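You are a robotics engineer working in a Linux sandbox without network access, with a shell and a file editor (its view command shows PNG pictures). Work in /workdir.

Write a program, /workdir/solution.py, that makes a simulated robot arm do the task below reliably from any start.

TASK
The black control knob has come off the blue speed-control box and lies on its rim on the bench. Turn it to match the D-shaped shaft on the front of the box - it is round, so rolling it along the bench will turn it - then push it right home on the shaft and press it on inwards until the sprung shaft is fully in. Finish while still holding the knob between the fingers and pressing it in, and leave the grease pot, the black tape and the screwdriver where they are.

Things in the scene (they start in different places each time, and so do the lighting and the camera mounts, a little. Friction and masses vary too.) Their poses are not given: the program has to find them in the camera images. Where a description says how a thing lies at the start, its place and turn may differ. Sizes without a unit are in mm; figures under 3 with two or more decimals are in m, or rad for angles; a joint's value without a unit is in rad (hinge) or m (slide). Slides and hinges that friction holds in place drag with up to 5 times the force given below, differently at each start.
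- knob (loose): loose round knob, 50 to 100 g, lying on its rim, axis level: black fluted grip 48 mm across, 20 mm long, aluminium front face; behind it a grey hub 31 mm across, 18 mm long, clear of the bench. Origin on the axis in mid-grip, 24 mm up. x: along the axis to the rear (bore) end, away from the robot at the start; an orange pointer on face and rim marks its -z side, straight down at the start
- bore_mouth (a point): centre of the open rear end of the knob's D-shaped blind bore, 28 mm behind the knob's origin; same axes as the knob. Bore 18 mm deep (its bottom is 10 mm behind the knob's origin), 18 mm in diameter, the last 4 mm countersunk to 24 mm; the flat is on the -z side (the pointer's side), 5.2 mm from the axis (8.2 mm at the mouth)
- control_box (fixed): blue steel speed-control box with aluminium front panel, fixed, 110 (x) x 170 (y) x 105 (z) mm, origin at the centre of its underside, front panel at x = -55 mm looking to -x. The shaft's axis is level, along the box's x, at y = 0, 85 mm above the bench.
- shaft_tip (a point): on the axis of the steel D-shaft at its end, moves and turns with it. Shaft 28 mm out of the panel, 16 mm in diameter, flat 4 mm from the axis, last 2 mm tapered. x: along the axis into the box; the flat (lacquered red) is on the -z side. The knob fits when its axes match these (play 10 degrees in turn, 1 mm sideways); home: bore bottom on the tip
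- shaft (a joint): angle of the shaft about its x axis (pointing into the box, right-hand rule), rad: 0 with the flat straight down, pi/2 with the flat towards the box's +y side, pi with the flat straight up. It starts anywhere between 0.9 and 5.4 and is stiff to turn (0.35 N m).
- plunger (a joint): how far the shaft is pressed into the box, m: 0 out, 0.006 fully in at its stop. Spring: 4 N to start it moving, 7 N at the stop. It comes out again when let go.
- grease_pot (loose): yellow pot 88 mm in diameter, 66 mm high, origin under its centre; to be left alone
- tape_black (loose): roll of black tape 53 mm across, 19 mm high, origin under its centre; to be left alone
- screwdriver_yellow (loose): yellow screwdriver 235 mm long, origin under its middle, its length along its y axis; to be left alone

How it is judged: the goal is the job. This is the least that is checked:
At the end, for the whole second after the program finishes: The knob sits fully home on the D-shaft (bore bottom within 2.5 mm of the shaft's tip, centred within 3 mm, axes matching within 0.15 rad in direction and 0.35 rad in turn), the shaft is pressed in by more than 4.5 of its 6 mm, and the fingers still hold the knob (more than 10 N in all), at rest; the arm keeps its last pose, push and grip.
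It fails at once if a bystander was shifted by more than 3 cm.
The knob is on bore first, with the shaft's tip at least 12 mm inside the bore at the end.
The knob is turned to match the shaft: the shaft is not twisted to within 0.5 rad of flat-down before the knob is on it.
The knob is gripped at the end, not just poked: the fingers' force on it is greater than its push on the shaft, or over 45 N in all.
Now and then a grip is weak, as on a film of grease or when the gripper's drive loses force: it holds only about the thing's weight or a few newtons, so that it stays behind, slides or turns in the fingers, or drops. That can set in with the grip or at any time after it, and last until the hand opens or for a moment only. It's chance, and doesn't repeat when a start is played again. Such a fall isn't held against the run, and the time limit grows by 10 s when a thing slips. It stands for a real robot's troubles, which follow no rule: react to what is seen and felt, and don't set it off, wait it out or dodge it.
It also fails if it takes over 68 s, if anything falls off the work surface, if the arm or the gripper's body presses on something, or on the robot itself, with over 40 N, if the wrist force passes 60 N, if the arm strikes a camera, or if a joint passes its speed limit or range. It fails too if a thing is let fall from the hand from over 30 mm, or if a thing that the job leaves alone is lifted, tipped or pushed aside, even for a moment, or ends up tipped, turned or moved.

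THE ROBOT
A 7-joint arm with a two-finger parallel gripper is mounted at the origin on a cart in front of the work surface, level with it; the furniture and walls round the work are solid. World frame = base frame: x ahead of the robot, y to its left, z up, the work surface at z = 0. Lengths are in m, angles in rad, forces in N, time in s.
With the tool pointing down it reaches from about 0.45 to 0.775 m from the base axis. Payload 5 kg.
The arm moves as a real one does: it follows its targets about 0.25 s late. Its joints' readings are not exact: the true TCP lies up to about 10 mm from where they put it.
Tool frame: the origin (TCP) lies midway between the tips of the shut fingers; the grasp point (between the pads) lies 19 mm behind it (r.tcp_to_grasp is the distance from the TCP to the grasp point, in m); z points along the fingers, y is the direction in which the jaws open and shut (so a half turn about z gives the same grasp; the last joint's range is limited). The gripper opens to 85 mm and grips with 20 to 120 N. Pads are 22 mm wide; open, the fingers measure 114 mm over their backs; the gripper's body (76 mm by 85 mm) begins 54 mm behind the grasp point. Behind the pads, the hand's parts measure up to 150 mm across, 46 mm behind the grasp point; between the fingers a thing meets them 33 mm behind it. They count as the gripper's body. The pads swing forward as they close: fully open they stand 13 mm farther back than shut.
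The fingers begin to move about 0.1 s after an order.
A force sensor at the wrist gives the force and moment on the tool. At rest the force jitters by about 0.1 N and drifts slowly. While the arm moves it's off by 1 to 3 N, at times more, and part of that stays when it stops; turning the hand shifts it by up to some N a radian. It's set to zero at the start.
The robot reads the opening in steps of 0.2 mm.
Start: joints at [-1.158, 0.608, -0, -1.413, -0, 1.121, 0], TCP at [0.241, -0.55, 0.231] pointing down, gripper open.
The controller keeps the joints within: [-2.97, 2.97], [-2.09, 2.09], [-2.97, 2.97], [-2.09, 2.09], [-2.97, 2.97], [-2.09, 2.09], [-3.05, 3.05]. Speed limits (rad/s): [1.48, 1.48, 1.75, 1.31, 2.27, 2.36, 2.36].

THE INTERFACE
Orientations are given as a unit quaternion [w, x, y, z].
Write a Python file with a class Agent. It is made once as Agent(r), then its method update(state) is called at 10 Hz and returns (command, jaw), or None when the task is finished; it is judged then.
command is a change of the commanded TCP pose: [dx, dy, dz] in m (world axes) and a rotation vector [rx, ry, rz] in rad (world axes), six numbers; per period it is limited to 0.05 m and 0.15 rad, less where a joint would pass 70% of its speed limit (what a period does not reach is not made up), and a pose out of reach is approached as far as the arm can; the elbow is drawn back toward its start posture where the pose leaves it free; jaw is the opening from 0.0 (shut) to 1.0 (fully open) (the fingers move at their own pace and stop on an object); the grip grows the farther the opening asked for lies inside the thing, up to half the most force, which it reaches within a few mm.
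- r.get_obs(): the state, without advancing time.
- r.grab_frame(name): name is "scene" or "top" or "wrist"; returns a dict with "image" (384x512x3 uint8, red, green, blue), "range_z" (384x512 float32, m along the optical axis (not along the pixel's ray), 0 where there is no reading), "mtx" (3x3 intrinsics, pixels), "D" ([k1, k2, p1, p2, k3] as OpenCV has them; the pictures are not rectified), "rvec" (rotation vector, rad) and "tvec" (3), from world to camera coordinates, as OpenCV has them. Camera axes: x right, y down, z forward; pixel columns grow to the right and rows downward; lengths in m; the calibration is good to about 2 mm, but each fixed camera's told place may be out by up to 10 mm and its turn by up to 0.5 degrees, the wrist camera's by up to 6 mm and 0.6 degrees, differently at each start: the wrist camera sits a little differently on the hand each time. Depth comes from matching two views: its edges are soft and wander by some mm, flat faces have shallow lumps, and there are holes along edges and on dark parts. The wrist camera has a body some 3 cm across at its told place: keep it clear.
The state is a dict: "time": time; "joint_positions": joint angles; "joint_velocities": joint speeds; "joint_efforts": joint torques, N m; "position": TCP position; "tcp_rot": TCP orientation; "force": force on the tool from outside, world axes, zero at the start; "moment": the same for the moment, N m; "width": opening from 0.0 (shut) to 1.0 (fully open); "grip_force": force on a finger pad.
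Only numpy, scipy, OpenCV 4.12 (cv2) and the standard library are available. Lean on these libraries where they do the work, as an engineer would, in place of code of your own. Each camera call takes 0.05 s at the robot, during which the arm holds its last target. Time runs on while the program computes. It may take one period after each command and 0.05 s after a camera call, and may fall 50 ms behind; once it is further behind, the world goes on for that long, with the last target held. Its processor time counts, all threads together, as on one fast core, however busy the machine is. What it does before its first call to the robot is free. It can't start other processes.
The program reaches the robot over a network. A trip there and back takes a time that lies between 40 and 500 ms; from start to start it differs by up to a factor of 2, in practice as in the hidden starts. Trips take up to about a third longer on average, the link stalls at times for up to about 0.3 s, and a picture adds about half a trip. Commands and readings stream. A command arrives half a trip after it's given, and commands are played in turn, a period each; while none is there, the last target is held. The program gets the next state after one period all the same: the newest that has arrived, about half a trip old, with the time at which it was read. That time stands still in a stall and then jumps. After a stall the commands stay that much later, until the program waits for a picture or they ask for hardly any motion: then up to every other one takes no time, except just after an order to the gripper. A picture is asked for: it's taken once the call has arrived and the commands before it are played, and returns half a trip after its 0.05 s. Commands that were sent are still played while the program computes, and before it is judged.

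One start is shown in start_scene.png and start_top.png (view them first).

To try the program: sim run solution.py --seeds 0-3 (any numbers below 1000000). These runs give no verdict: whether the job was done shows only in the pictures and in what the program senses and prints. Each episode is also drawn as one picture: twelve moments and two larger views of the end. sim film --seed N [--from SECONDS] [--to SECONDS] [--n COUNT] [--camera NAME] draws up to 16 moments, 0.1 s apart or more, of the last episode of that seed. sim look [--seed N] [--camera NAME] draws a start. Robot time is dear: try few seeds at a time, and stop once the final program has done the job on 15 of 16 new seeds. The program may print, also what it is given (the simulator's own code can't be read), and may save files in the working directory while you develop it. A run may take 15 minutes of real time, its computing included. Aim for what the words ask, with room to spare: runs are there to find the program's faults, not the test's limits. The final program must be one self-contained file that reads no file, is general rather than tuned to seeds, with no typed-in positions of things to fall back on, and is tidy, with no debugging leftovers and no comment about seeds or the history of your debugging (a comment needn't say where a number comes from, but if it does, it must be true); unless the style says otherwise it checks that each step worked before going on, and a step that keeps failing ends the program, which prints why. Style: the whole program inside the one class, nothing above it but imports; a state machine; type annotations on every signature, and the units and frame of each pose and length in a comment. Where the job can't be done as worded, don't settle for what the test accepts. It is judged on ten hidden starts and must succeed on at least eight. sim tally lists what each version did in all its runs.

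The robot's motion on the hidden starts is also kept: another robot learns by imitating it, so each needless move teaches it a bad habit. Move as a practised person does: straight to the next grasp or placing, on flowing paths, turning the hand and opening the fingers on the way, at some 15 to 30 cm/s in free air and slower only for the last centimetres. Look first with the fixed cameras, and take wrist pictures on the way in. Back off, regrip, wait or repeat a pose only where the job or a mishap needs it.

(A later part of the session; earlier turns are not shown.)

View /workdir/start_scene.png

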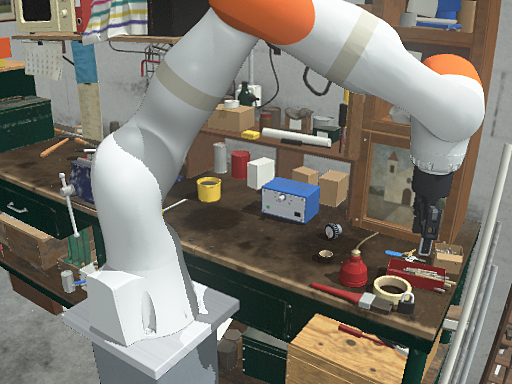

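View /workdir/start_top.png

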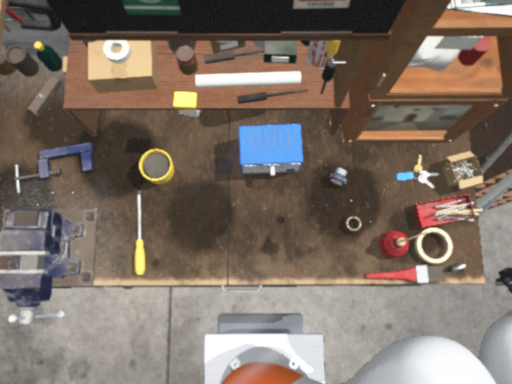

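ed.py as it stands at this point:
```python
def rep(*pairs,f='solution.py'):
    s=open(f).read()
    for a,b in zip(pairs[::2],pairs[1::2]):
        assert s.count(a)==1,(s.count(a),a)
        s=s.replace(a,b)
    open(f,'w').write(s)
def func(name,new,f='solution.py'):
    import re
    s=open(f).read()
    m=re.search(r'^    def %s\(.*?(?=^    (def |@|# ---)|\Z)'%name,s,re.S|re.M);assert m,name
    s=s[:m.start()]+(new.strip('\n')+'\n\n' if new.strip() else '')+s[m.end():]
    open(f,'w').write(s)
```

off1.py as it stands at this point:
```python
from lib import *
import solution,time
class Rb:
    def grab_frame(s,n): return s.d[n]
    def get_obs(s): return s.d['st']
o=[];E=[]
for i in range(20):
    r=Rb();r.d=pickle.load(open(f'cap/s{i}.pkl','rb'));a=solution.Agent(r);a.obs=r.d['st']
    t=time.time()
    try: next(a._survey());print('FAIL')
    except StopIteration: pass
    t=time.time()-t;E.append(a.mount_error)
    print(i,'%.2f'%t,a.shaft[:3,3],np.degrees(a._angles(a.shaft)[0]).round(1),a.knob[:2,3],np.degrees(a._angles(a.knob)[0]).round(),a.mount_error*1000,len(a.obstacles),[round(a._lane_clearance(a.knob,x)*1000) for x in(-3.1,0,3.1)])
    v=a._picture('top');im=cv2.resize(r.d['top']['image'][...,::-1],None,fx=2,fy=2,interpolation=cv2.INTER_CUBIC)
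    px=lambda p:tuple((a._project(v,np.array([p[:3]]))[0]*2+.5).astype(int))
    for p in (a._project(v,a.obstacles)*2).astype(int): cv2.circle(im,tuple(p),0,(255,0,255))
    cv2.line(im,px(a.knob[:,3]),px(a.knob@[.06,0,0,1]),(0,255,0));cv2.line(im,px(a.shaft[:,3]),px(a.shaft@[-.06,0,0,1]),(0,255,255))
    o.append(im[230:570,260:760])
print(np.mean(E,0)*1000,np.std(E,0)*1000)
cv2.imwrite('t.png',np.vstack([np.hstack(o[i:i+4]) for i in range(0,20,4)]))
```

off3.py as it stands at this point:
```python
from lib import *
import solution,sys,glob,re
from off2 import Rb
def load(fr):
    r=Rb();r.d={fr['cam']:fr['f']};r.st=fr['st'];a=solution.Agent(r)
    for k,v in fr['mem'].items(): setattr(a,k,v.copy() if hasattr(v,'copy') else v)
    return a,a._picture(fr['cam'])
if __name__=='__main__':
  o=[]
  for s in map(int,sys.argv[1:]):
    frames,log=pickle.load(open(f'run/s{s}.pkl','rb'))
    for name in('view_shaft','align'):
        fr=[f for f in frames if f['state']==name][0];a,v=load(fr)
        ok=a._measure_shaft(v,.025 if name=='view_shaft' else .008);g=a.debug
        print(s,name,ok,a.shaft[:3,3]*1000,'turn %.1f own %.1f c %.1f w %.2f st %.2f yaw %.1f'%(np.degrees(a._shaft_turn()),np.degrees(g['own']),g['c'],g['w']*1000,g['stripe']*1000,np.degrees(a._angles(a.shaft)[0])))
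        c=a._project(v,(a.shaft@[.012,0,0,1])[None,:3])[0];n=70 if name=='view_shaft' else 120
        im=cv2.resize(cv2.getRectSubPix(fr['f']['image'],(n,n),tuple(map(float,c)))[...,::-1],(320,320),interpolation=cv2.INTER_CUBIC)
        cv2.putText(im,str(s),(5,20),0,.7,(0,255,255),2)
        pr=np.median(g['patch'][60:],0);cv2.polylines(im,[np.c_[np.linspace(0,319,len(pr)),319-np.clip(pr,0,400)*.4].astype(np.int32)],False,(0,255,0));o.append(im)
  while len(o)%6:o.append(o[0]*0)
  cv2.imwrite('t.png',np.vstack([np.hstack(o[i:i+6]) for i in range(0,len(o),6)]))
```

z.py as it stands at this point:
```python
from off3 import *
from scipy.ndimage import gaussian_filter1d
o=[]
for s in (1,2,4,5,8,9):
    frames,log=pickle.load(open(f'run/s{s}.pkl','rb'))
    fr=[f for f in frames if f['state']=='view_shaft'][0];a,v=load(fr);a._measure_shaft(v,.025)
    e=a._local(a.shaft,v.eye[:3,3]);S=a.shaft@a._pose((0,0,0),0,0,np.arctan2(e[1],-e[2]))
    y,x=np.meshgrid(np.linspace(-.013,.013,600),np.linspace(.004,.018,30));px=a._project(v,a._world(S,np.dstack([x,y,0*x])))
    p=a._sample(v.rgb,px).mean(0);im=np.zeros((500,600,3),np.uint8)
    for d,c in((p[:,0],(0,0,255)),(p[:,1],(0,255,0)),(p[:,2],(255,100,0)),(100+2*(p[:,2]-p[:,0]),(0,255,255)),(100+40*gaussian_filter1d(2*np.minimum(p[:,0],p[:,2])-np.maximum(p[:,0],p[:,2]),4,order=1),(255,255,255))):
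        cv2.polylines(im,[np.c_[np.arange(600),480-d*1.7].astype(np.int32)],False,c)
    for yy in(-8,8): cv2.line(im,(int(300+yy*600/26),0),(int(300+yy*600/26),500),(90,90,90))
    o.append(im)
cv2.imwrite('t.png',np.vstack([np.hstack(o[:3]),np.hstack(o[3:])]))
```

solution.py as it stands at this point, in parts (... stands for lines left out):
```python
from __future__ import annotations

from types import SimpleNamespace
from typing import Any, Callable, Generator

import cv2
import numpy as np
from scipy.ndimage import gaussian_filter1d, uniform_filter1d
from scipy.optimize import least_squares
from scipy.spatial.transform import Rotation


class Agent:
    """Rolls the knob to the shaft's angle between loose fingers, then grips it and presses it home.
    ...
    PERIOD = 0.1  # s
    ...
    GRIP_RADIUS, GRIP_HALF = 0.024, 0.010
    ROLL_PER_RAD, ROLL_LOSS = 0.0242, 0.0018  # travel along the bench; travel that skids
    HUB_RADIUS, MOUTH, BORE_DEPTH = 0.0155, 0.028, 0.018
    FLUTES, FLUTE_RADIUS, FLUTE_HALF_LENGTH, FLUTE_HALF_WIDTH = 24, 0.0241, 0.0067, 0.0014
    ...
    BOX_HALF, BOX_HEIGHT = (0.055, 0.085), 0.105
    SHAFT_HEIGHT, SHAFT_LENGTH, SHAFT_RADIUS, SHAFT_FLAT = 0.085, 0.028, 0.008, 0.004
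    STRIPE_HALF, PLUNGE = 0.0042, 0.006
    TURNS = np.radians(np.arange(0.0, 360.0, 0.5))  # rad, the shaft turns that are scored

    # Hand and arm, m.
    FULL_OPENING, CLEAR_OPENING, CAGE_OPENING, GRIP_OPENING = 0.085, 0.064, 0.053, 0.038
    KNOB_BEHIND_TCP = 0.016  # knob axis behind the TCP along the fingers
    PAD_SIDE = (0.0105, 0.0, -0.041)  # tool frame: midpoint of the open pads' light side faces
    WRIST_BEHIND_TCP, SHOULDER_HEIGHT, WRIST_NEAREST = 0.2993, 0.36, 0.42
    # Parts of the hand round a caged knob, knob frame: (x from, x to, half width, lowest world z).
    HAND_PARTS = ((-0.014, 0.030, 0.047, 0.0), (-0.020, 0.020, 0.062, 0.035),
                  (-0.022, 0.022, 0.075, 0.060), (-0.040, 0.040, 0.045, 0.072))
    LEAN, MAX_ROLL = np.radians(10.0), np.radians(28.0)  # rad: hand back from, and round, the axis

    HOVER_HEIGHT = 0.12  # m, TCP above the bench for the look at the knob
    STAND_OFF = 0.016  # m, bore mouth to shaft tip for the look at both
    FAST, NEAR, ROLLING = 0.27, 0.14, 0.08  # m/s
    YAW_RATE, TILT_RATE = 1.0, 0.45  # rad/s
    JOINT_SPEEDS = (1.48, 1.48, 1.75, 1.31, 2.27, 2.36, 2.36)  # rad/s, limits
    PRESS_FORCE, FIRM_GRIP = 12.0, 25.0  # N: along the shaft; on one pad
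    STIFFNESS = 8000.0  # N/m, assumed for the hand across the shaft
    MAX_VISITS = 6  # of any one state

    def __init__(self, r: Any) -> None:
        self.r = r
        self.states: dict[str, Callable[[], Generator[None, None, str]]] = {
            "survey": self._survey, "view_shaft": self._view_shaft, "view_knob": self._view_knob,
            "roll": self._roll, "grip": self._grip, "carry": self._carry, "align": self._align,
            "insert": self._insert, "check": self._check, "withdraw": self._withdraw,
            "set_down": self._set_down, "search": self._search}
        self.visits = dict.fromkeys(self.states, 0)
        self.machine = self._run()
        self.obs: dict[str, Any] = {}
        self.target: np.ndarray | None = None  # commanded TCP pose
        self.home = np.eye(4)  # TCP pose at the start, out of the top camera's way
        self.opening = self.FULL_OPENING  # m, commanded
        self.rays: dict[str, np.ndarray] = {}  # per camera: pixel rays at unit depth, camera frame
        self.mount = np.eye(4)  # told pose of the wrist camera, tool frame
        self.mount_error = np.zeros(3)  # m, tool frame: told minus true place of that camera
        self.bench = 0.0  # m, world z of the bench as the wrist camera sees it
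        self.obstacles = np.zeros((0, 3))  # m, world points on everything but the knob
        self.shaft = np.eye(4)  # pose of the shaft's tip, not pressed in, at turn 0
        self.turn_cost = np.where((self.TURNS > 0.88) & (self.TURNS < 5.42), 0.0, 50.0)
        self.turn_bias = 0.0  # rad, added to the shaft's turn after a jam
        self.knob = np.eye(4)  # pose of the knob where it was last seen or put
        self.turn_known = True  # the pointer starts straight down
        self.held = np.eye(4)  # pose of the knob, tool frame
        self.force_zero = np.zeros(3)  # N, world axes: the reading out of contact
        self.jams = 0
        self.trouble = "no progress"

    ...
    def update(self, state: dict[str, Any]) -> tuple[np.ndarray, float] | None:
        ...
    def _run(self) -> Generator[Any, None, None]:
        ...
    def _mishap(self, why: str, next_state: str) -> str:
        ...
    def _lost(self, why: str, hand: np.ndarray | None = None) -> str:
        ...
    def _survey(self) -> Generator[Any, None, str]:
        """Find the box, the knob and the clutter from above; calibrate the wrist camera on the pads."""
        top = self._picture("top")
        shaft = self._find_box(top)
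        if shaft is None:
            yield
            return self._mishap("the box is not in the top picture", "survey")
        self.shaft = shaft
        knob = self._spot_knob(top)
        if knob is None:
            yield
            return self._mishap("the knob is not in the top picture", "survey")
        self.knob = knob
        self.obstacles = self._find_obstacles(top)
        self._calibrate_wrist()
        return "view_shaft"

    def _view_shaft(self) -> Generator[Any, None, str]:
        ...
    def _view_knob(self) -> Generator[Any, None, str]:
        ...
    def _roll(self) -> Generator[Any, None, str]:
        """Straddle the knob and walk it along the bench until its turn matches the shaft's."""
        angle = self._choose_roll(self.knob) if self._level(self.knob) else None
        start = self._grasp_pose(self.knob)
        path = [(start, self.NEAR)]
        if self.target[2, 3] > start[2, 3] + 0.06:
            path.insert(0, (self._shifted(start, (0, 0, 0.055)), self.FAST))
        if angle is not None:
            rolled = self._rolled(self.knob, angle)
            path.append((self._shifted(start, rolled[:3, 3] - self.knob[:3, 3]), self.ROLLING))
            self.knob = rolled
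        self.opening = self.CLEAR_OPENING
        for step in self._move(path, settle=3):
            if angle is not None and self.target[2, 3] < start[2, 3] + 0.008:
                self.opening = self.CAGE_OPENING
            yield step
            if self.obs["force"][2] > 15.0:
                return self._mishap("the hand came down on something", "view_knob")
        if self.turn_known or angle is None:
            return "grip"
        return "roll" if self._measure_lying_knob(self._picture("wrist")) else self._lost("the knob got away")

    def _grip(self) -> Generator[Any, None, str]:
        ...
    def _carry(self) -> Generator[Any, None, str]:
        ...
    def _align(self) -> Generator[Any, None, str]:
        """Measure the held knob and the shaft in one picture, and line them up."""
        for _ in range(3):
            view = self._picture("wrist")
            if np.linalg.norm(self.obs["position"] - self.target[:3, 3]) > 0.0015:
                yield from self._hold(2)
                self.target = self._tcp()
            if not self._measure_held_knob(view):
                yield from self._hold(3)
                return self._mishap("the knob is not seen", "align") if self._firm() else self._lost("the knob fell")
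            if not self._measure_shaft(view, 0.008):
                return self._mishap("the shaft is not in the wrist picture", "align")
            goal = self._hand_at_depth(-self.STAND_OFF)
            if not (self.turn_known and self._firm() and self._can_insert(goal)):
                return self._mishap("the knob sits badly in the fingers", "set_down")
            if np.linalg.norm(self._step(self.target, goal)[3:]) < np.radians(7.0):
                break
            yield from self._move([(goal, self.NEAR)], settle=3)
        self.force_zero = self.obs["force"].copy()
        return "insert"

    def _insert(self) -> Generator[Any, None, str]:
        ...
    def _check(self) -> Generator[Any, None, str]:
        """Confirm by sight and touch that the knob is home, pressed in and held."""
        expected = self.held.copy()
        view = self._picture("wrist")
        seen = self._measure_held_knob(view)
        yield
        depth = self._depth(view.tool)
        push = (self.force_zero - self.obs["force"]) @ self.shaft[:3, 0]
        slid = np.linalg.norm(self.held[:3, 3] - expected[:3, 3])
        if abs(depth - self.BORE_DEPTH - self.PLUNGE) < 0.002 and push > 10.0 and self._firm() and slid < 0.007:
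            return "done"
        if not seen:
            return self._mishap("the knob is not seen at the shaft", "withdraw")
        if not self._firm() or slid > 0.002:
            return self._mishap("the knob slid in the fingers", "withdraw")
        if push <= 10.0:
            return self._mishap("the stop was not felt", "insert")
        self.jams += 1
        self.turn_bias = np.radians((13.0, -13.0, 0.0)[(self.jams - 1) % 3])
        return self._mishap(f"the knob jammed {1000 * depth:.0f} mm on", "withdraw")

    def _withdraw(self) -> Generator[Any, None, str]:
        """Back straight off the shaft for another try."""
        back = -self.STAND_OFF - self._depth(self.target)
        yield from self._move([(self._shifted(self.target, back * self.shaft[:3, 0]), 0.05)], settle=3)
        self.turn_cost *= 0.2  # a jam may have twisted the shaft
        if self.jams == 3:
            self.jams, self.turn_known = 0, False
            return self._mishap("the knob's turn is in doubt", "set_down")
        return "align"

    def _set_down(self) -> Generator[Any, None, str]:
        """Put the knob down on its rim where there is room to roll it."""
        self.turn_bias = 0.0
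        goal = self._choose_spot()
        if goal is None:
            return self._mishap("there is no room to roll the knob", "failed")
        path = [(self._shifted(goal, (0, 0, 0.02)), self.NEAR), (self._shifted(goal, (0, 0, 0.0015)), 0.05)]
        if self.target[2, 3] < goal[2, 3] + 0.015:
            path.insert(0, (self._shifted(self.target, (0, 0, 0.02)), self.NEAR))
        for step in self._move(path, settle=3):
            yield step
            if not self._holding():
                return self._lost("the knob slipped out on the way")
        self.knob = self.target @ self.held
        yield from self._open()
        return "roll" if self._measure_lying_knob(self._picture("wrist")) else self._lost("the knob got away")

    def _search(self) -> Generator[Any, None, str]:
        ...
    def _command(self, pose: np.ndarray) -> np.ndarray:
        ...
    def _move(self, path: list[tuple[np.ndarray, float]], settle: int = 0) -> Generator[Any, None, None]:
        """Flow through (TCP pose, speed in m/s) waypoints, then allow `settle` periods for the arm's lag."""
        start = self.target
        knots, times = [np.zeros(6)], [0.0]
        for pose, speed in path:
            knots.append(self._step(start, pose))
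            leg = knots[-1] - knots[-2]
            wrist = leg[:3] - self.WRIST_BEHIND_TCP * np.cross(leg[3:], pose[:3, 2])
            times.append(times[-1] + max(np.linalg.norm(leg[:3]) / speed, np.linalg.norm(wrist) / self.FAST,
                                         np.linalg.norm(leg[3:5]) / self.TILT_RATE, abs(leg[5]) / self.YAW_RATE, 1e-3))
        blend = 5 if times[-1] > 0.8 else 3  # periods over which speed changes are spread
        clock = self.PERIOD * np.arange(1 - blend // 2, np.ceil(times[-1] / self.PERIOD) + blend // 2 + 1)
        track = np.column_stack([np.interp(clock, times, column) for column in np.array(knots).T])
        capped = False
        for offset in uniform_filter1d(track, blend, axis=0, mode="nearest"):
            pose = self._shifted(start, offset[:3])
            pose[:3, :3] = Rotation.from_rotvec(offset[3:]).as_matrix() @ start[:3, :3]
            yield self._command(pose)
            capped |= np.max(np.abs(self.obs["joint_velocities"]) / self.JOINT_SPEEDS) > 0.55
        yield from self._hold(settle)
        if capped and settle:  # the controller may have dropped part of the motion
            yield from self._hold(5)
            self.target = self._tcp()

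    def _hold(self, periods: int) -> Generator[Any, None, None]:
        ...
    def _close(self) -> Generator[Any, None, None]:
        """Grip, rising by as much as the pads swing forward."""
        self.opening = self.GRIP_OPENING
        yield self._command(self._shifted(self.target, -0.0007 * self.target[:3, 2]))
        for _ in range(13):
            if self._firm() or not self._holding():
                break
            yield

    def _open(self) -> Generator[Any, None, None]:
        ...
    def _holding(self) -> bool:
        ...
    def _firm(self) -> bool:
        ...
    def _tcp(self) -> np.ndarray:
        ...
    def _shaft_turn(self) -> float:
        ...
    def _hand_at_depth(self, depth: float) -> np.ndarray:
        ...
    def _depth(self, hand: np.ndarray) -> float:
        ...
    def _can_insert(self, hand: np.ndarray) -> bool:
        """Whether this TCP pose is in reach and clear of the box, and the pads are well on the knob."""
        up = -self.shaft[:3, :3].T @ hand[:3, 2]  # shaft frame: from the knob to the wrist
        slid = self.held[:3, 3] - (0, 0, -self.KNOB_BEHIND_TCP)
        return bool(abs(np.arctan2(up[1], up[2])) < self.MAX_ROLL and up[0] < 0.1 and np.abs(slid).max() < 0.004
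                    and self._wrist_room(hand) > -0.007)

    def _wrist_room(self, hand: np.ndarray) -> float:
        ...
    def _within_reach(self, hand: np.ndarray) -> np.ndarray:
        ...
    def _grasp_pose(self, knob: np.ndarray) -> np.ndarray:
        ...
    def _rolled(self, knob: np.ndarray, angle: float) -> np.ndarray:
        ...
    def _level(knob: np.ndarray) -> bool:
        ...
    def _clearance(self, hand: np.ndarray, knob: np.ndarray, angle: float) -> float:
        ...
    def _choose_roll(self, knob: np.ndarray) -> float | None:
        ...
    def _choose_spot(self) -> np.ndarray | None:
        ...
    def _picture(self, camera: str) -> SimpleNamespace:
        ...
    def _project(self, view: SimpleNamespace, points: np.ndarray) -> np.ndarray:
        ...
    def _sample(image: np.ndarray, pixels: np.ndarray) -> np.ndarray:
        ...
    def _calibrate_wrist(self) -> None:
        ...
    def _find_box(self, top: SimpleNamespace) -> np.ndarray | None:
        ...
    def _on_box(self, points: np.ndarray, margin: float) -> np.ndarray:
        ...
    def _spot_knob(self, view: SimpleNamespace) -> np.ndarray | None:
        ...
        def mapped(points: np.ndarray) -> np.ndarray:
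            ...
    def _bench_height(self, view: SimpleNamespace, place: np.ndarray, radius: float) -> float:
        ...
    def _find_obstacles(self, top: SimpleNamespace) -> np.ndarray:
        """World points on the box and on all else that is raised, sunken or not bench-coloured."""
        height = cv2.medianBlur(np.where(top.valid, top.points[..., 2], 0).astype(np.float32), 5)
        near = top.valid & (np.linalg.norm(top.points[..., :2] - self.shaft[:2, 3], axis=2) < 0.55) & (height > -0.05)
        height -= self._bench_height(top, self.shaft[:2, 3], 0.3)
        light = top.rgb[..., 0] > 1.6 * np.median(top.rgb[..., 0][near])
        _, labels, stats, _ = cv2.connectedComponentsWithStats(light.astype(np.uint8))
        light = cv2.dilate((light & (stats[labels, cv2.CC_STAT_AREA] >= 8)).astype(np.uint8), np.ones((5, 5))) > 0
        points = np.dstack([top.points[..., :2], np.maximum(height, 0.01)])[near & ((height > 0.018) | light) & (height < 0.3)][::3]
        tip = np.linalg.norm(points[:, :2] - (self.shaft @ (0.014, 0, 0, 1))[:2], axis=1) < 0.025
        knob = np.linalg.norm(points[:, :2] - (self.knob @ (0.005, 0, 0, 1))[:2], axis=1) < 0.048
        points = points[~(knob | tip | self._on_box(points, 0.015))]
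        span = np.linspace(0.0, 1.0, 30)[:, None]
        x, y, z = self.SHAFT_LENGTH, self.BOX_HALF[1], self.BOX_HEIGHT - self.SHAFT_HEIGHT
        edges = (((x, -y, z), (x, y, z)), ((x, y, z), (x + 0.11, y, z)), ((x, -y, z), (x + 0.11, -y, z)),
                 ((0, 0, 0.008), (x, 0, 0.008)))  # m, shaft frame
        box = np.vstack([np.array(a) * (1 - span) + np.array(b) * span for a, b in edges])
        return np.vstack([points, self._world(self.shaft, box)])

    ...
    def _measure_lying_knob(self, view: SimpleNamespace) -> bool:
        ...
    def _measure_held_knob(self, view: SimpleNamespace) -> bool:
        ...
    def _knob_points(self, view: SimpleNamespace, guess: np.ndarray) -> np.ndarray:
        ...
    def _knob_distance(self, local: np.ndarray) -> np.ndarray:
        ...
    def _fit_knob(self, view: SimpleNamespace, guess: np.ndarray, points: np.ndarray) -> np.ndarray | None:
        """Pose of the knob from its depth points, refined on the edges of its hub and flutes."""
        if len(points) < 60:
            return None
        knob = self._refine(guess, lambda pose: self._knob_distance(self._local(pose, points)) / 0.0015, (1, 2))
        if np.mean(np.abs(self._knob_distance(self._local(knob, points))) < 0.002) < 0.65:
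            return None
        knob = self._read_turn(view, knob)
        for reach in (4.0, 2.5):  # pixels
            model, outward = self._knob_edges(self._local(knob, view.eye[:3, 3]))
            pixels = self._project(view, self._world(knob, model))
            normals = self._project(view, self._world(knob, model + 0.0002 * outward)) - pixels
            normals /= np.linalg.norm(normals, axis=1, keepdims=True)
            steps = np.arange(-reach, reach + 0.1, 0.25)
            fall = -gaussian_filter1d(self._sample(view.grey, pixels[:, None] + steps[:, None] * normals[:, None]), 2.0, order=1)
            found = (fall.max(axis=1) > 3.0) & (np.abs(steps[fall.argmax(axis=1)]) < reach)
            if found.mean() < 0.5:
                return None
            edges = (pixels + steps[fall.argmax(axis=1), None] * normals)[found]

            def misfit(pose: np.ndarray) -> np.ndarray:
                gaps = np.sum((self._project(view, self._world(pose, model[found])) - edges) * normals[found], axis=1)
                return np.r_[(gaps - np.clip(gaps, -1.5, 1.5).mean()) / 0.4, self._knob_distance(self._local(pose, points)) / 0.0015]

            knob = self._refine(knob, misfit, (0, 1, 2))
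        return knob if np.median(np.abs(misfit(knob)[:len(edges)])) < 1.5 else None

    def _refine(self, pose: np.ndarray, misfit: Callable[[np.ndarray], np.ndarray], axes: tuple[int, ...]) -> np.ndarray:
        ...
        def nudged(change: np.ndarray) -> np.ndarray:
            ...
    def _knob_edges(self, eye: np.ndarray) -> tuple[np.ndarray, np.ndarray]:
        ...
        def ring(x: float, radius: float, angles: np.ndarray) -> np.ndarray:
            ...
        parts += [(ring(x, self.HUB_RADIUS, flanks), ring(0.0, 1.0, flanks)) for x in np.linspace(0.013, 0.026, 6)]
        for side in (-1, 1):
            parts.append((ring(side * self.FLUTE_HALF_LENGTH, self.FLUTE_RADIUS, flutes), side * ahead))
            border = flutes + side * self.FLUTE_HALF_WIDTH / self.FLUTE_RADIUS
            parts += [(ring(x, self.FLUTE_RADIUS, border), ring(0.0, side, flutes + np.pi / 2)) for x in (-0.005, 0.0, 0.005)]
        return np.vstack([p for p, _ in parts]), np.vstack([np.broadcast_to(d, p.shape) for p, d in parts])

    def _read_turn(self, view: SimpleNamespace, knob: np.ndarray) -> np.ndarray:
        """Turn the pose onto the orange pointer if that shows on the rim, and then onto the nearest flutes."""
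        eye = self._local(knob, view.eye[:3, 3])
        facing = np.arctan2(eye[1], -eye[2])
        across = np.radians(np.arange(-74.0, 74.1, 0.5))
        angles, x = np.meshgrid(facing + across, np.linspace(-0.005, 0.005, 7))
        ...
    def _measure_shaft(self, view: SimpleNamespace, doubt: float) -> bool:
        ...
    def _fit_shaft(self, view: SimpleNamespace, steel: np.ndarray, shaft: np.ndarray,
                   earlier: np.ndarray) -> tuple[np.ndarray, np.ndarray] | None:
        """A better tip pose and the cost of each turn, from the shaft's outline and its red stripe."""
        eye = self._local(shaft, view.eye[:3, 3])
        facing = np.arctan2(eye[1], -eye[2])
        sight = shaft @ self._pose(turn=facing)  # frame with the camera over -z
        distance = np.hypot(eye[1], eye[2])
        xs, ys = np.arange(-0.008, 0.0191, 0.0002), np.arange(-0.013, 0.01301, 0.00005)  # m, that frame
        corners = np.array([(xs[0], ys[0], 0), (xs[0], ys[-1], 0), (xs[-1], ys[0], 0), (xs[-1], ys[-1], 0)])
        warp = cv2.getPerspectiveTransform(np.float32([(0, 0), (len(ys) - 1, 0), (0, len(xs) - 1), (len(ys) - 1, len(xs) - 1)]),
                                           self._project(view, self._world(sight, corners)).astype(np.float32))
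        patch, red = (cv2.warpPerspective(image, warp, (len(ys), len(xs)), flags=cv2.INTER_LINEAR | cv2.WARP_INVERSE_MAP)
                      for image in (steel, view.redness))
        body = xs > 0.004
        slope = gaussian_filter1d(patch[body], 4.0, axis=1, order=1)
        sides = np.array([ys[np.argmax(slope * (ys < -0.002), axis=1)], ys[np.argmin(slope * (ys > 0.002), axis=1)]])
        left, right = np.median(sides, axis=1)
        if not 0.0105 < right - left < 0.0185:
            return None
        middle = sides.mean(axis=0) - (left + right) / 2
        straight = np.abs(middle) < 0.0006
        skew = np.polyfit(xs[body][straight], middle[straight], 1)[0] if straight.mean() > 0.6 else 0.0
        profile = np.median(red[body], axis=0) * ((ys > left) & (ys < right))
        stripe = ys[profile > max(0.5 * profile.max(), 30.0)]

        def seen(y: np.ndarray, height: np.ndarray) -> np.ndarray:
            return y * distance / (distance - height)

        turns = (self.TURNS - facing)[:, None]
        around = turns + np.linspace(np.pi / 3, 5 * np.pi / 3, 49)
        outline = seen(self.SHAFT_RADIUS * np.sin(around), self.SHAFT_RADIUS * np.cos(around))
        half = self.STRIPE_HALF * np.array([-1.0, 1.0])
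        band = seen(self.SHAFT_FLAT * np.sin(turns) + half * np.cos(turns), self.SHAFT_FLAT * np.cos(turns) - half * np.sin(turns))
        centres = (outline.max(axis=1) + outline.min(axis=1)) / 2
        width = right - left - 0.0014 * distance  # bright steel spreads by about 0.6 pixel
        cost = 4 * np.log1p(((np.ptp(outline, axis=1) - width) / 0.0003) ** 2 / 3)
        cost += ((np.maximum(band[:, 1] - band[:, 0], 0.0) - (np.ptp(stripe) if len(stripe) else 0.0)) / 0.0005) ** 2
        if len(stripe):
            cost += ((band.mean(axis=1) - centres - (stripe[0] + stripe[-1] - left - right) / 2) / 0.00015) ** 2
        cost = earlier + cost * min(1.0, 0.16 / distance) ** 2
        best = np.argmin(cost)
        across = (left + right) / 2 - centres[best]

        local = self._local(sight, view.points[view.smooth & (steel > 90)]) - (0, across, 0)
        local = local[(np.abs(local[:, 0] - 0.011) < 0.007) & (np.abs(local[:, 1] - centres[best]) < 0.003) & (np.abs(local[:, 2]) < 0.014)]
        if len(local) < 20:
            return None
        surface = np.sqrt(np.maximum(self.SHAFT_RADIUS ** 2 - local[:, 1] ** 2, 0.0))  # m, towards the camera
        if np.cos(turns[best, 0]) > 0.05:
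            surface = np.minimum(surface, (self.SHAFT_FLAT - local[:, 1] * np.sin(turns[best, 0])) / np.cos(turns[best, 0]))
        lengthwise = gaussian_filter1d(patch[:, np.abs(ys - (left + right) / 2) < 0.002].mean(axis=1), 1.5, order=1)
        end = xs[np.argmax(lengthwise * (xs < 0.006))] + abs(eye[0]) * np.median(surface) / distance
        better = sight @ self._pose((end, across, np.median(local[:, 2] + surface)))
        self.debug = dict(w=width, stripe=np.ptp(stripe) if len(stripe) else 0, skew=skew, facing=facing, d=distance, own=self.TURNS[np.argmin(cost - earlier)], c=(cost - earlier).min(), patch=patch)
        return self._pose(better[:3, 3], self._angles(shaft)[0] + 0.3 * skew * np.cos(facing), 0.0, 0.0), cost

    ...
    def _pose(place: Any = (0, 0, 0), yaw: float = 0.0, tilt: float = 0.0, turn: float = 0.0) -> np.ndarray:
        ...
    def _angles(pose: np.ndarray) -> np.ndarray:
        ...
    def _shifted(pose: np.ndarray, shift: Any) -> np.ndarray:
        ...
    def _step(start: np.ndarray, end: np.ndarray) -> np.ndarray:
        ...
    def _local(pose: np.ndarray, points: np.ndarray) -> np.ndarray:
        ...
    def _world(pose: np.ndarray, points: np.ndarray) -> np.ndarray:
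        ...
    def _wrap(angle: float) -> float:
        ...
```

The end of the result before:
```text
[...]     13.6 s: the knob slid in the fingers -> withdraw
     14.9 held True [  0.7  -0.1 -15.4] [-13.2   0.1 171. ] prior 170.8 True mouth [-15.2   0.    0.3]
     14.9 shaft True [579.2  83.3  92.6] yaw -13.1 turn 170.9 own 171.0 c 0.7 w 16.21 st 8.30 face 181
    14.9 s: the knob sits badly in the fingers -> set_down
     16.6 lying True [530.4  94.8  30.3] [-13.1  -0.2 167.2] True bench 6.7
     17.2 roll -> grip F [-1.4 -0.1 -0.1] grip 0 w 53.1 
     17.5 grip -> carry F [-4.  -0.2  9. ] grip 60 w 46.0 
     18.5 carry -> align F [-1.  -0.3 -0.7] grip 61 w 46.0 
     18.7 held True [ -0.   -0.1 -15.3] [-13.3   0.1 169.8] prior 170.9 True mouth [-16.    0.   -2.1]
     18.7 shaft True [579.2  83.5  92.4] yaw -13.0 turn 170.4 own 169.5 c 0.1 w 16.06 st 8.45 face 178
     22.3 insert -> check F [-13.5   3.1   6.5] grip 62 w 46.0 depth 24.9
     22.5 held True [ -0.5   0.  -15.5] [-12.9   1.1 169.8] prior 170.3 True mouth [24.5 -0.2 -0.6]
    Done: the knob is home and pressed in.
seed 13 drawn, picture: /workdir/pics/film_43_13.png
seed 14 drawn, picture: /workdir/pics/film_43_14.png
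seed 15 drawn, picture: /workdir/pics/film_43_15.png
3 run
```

```bash
cd /workdir; python3 - <<'E'
from ed import *
func('_read_turn','''
    def _rim(self, view: SimpleNamespace, image: np.ndarray, knob: np.ndarray, angles: np.ndarray) -> np.ndarray:
        """Value of an image along the knob's rim at each angle (rad) from the pointer."""
        angles, x = np.meshgrid(angles, np.linspace(-0.005, 0.005, 7))
        rim = np.dstack([x, self.FLUTE_RADIUS * np.sin(angles), -self.FLUTE_RADIUS * np.cos(angles)])
        return np.median(self._sample(image, self._project(view, self._world(knob, rim))), axis=0)

    def _facing(self, view: SimpleNamespace, pose: np.ndarray) -> float:
        """Turn about a knob's or shaft's x that would bring its flat side towards the camera."""
        eye = self._local(pose, view.eye[:3, 3])
        return float(np.arctan2(eye[1], -eye[2]))

    def _snap_to_flutes(self, view: SimpleNamespace, knob: np.ndarray) -> np.ndarray:
        """Turn the knob's pose by the least angle that puts its flutes where they are seen."""
        across = np.radians(np.arange(-56.0, 56.1, 0.5))
        angles, window = self._facing(view, knob) + across, np.cos(1.6 * across)
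        grey = self._rim(view, view.grey, knob, angles)
        wave = np.sum(window * (grey - np.average(grey, weights=window)) * np.exp(1j * self.FLUTES * angles))
        return knob @ self._pose(turn=np.angle(-wave) / self.FLUTES)

    def _snap_to_pointer(self, view: SimpleNamespace, knob: np.ndarray) -> np.ndarray:
        """Turn the knob's pose by whole flutes onto the orange pointer, if that shows on the rim."""
        facing = self._facing(view, knob)
        gaps = np.arange(self.FLUTES) * 2 * np.pi / self.FLUTES
        gaps = gaps[np.cos(gaps - facing) > np.cos(np.radians(68.0))]
        warmth = self._rim(view, view.warmth, knob, gaps)
        if warmth.max() - np.median(warmth) > 55:
            self.turn_known = True
            return knob @ self._pose(turn=gaps[np.argmax(warmth)])
        if abs(facing) < np.radians(55.0):  # it should have shown
            self.turn_known = False
        return knob
''')
rep("knob = self._read_turn(view, knob)","knob = self._snap_to_flutes(view, knob)",
"        return knob if np.median(np.abs(misfit(knob)[:len(edges)])) < 1.5 else None",
"        return self._snap_to_pointer(view, knob) if np.median(np.abs(misfit(knob)[:len(edges)])) < 1.5 else None",
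'''            yield from self._hold(5)
            self.target = self._tcp()
''','''            yield from self._resync()

    def _resync(self) -> Generator[Any, None, None]:
        """Let the arm come to rest and take its pose as the commanded one."""
        for _ in range(15):
            if np.abs(self.obs["joint_velocities"]).max() < 0.025:
                break
            yield
        self.target = self._tcp()
''','''                yield from self._hold(2)
                self.target = self._tcp()
''','''                yield from self._resync()
''',
'''        self.opening = self.GRIP_OPENING
        yield self._command(self._shifted(self.target, -0.0007 * self.target[:3, 2]))
''','''        yield self._command(self._shifted(self.target, (0, 0, 0.0008)))
        self.opening = self.GRIP_OPENING
        yield self._command(self._shifted(self.target, (0, 0, 0.0008)))
''',
'''        for step in self._move(path, settle=3):
            if angle is not None''','''        for step in self._move(path, settle=2):
            if angle is not None''',
'''        self.turn_cost *= 0.2  # a jam may have twisted the shaft
''','',
'''        self.jams += 1
''','''        self.jams += 1
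        self.turn_cost = minimum_filter1d(self.turn_cost, 49)  # a jam may twist the shaft a little
''',"import gaussian_filter1d, uniform","import gaussian_filter1d, minimum_filter1d, uniform",
"np.linalg.norm(wrist) / self.FAST","np.linalg.norm(wrist) / self.WRIST_SPEED",
"FAST, NEAR, ROLLING = 0.27, 0.14, 0.08","FAST, NEAR, ROLLING, WRIST_SPEED = 0.27, 0.14, 0.08, 0.25",
'''        light = top.rgb[..., 0] > 1.6 * np.median(top.rgb[..., 0][near])
''','''        red = top.rgb[..., 0] / np.median(top.rgb[..., 0][near])
        light = (red > 1.7) | (cv2.morphologyEx(red, cv2.MORPH_TOPHAT, np.ones((7, 7))) > 0.5)
''',
'''        eye = self._local(shaft, view.eye[:3, 3])
        facing = np.arctan2(eye[1], -eye[2])
        sight''','''        eye, facing = self._local(shaft, view.eye[:3, 3]), self._facing(view, shaft)
        sight''',
"KNOB_BEHIND_TCP = 0.016","KNOB_BEHIND_TCP = 0.017",
"np.abs(slid).max() < 0.004","np.abs(slid).max() < 0.0045")
E
python3 off1.py | cut -c1-120
cat > off4.py <<'E'
from off3 import *
for s in sorted(int(re.findall(r'\d+',f)[0]) for f in glob.glob('run/s*.pkl')):
    frames,log=pickle.load(open(f'run/s{s}.pkl','rb'));out=[]
    for fr in frames:
        if fr['cam']!='wrist' or fr['state'] in('survey','view_shaft'): continue
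        a,v=load(fr);W=[];o=a._rim
        def rim(view,im,k,an):
            r=o(view,im,k,an)
            if im is view.warmth: W.append(r.max()-np.median(r))
            return r
        a._rim=rim
        if fr['state'] in('view_knob','roll','set_down'): ok=a._measure_lying_knob(v);k=a.knob
        else: ok=a._measure_held_knob(v);k=v.tool@a.held
        out.append('%s %d %.0f/%.0f'%(fr['state'][:2],ok,np.degrees(a._angles(k)[2]),W[-1] if W else -1))
    print(s,' | '.join(out))
E
python3 off4.py
```

View /workdir/t.png

```text
0 vi 1 0/2 | al 1 -161/158 | ch 1 -168/151 | ch 1 -168/149 | ch 1 -168/150 | ch 1 -168/150 | ch 1 -167/149
1 vi 1 1/1 | al 1 -163/160 | ch 1 -167/160
2 vi 1 -0/2 | se 1 2/2 | al 1 118/150 | ch 1 123/136
3 vi 1 0/1 | al 1 -111/1 | al 1 -118/1 | ch 1 -118/0
4 vi 1 0/0 | al 1 -79/1 | ch 1 -83/1
5 vi 1 -0/0 | al 1 72/1 | al 1 63/1 | ch 1 63/1
6 vi 1 -0/1 | al 1 -128/157 | ch 1 -133/160
7 vi 1 -0/2 | al 1 -99/0 | ch 1 -102/0
8 vi 1 -0/1 | al 1 72/1 | se 1 72/1 | al 1 77/1 | ch 1 77/1
9 vi 1 -0/1 | se 1 0/2 | al 1 124/154 | se 1 124/159 | al 1 -56/1 | ch 1 -58/2 | al 1 -58/2 | se 1 -55/1 | al 1 80/2 | ch 1 77/2
10 vi 1 -0/0 | ca 0 161/-1 | se 0 161/-1 | vi 1 119/145
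11 vi 1 -0/3 | al 0 -64/-1 | vi 1 3/3 | ro 1 136/1 | ro 1 -170/107 | al 1 -60/2 | ch 1 -64/1
12 vi 1 0/2 | ca 0 -76/-1 | se 0 -76/-1 | vi 1 -128/148
13 vi 1 -0/3 | al 1 -70/0 | ch 1 -72/1 | al 1 -72/1 | se 1 -70/1 | al 1 -72/0 | ch 1 -73/0
14 vi 1 -1/1 | al 1 177/144 | ch 1 173/144 | al 1 172/144 | se 1 178/147 | al 1 170/147 | ch 1 172/148
15 vi 1 -0/2 | al 1 167/152 | ch 1 171/155 | al 1 171/153 | se 1 167/156 | al 1 170/157 | ch 1 170/157
Traceback (most recent call last):
  File "/workdir/off1.py", line 13, in <module>
    print(i,'%.2f'%t,a.shaft[:3,3],np.degrees(a._angles(a.shaft)[0]).round(1),a.knob[:2,3],np.degrees(a._angles(a.knob)[0]).round(),a.mount_error*1000,len(a.obstacles),[round(a._lane_clearance(a.knob,x)*1000) for x in(-3.1,0,3.1)])
                                                                                                                                                                               ^^^^^^^^^^^^^^^^^
AttributeError: 'Agent' object has no attribute '_lane_clearance'
```

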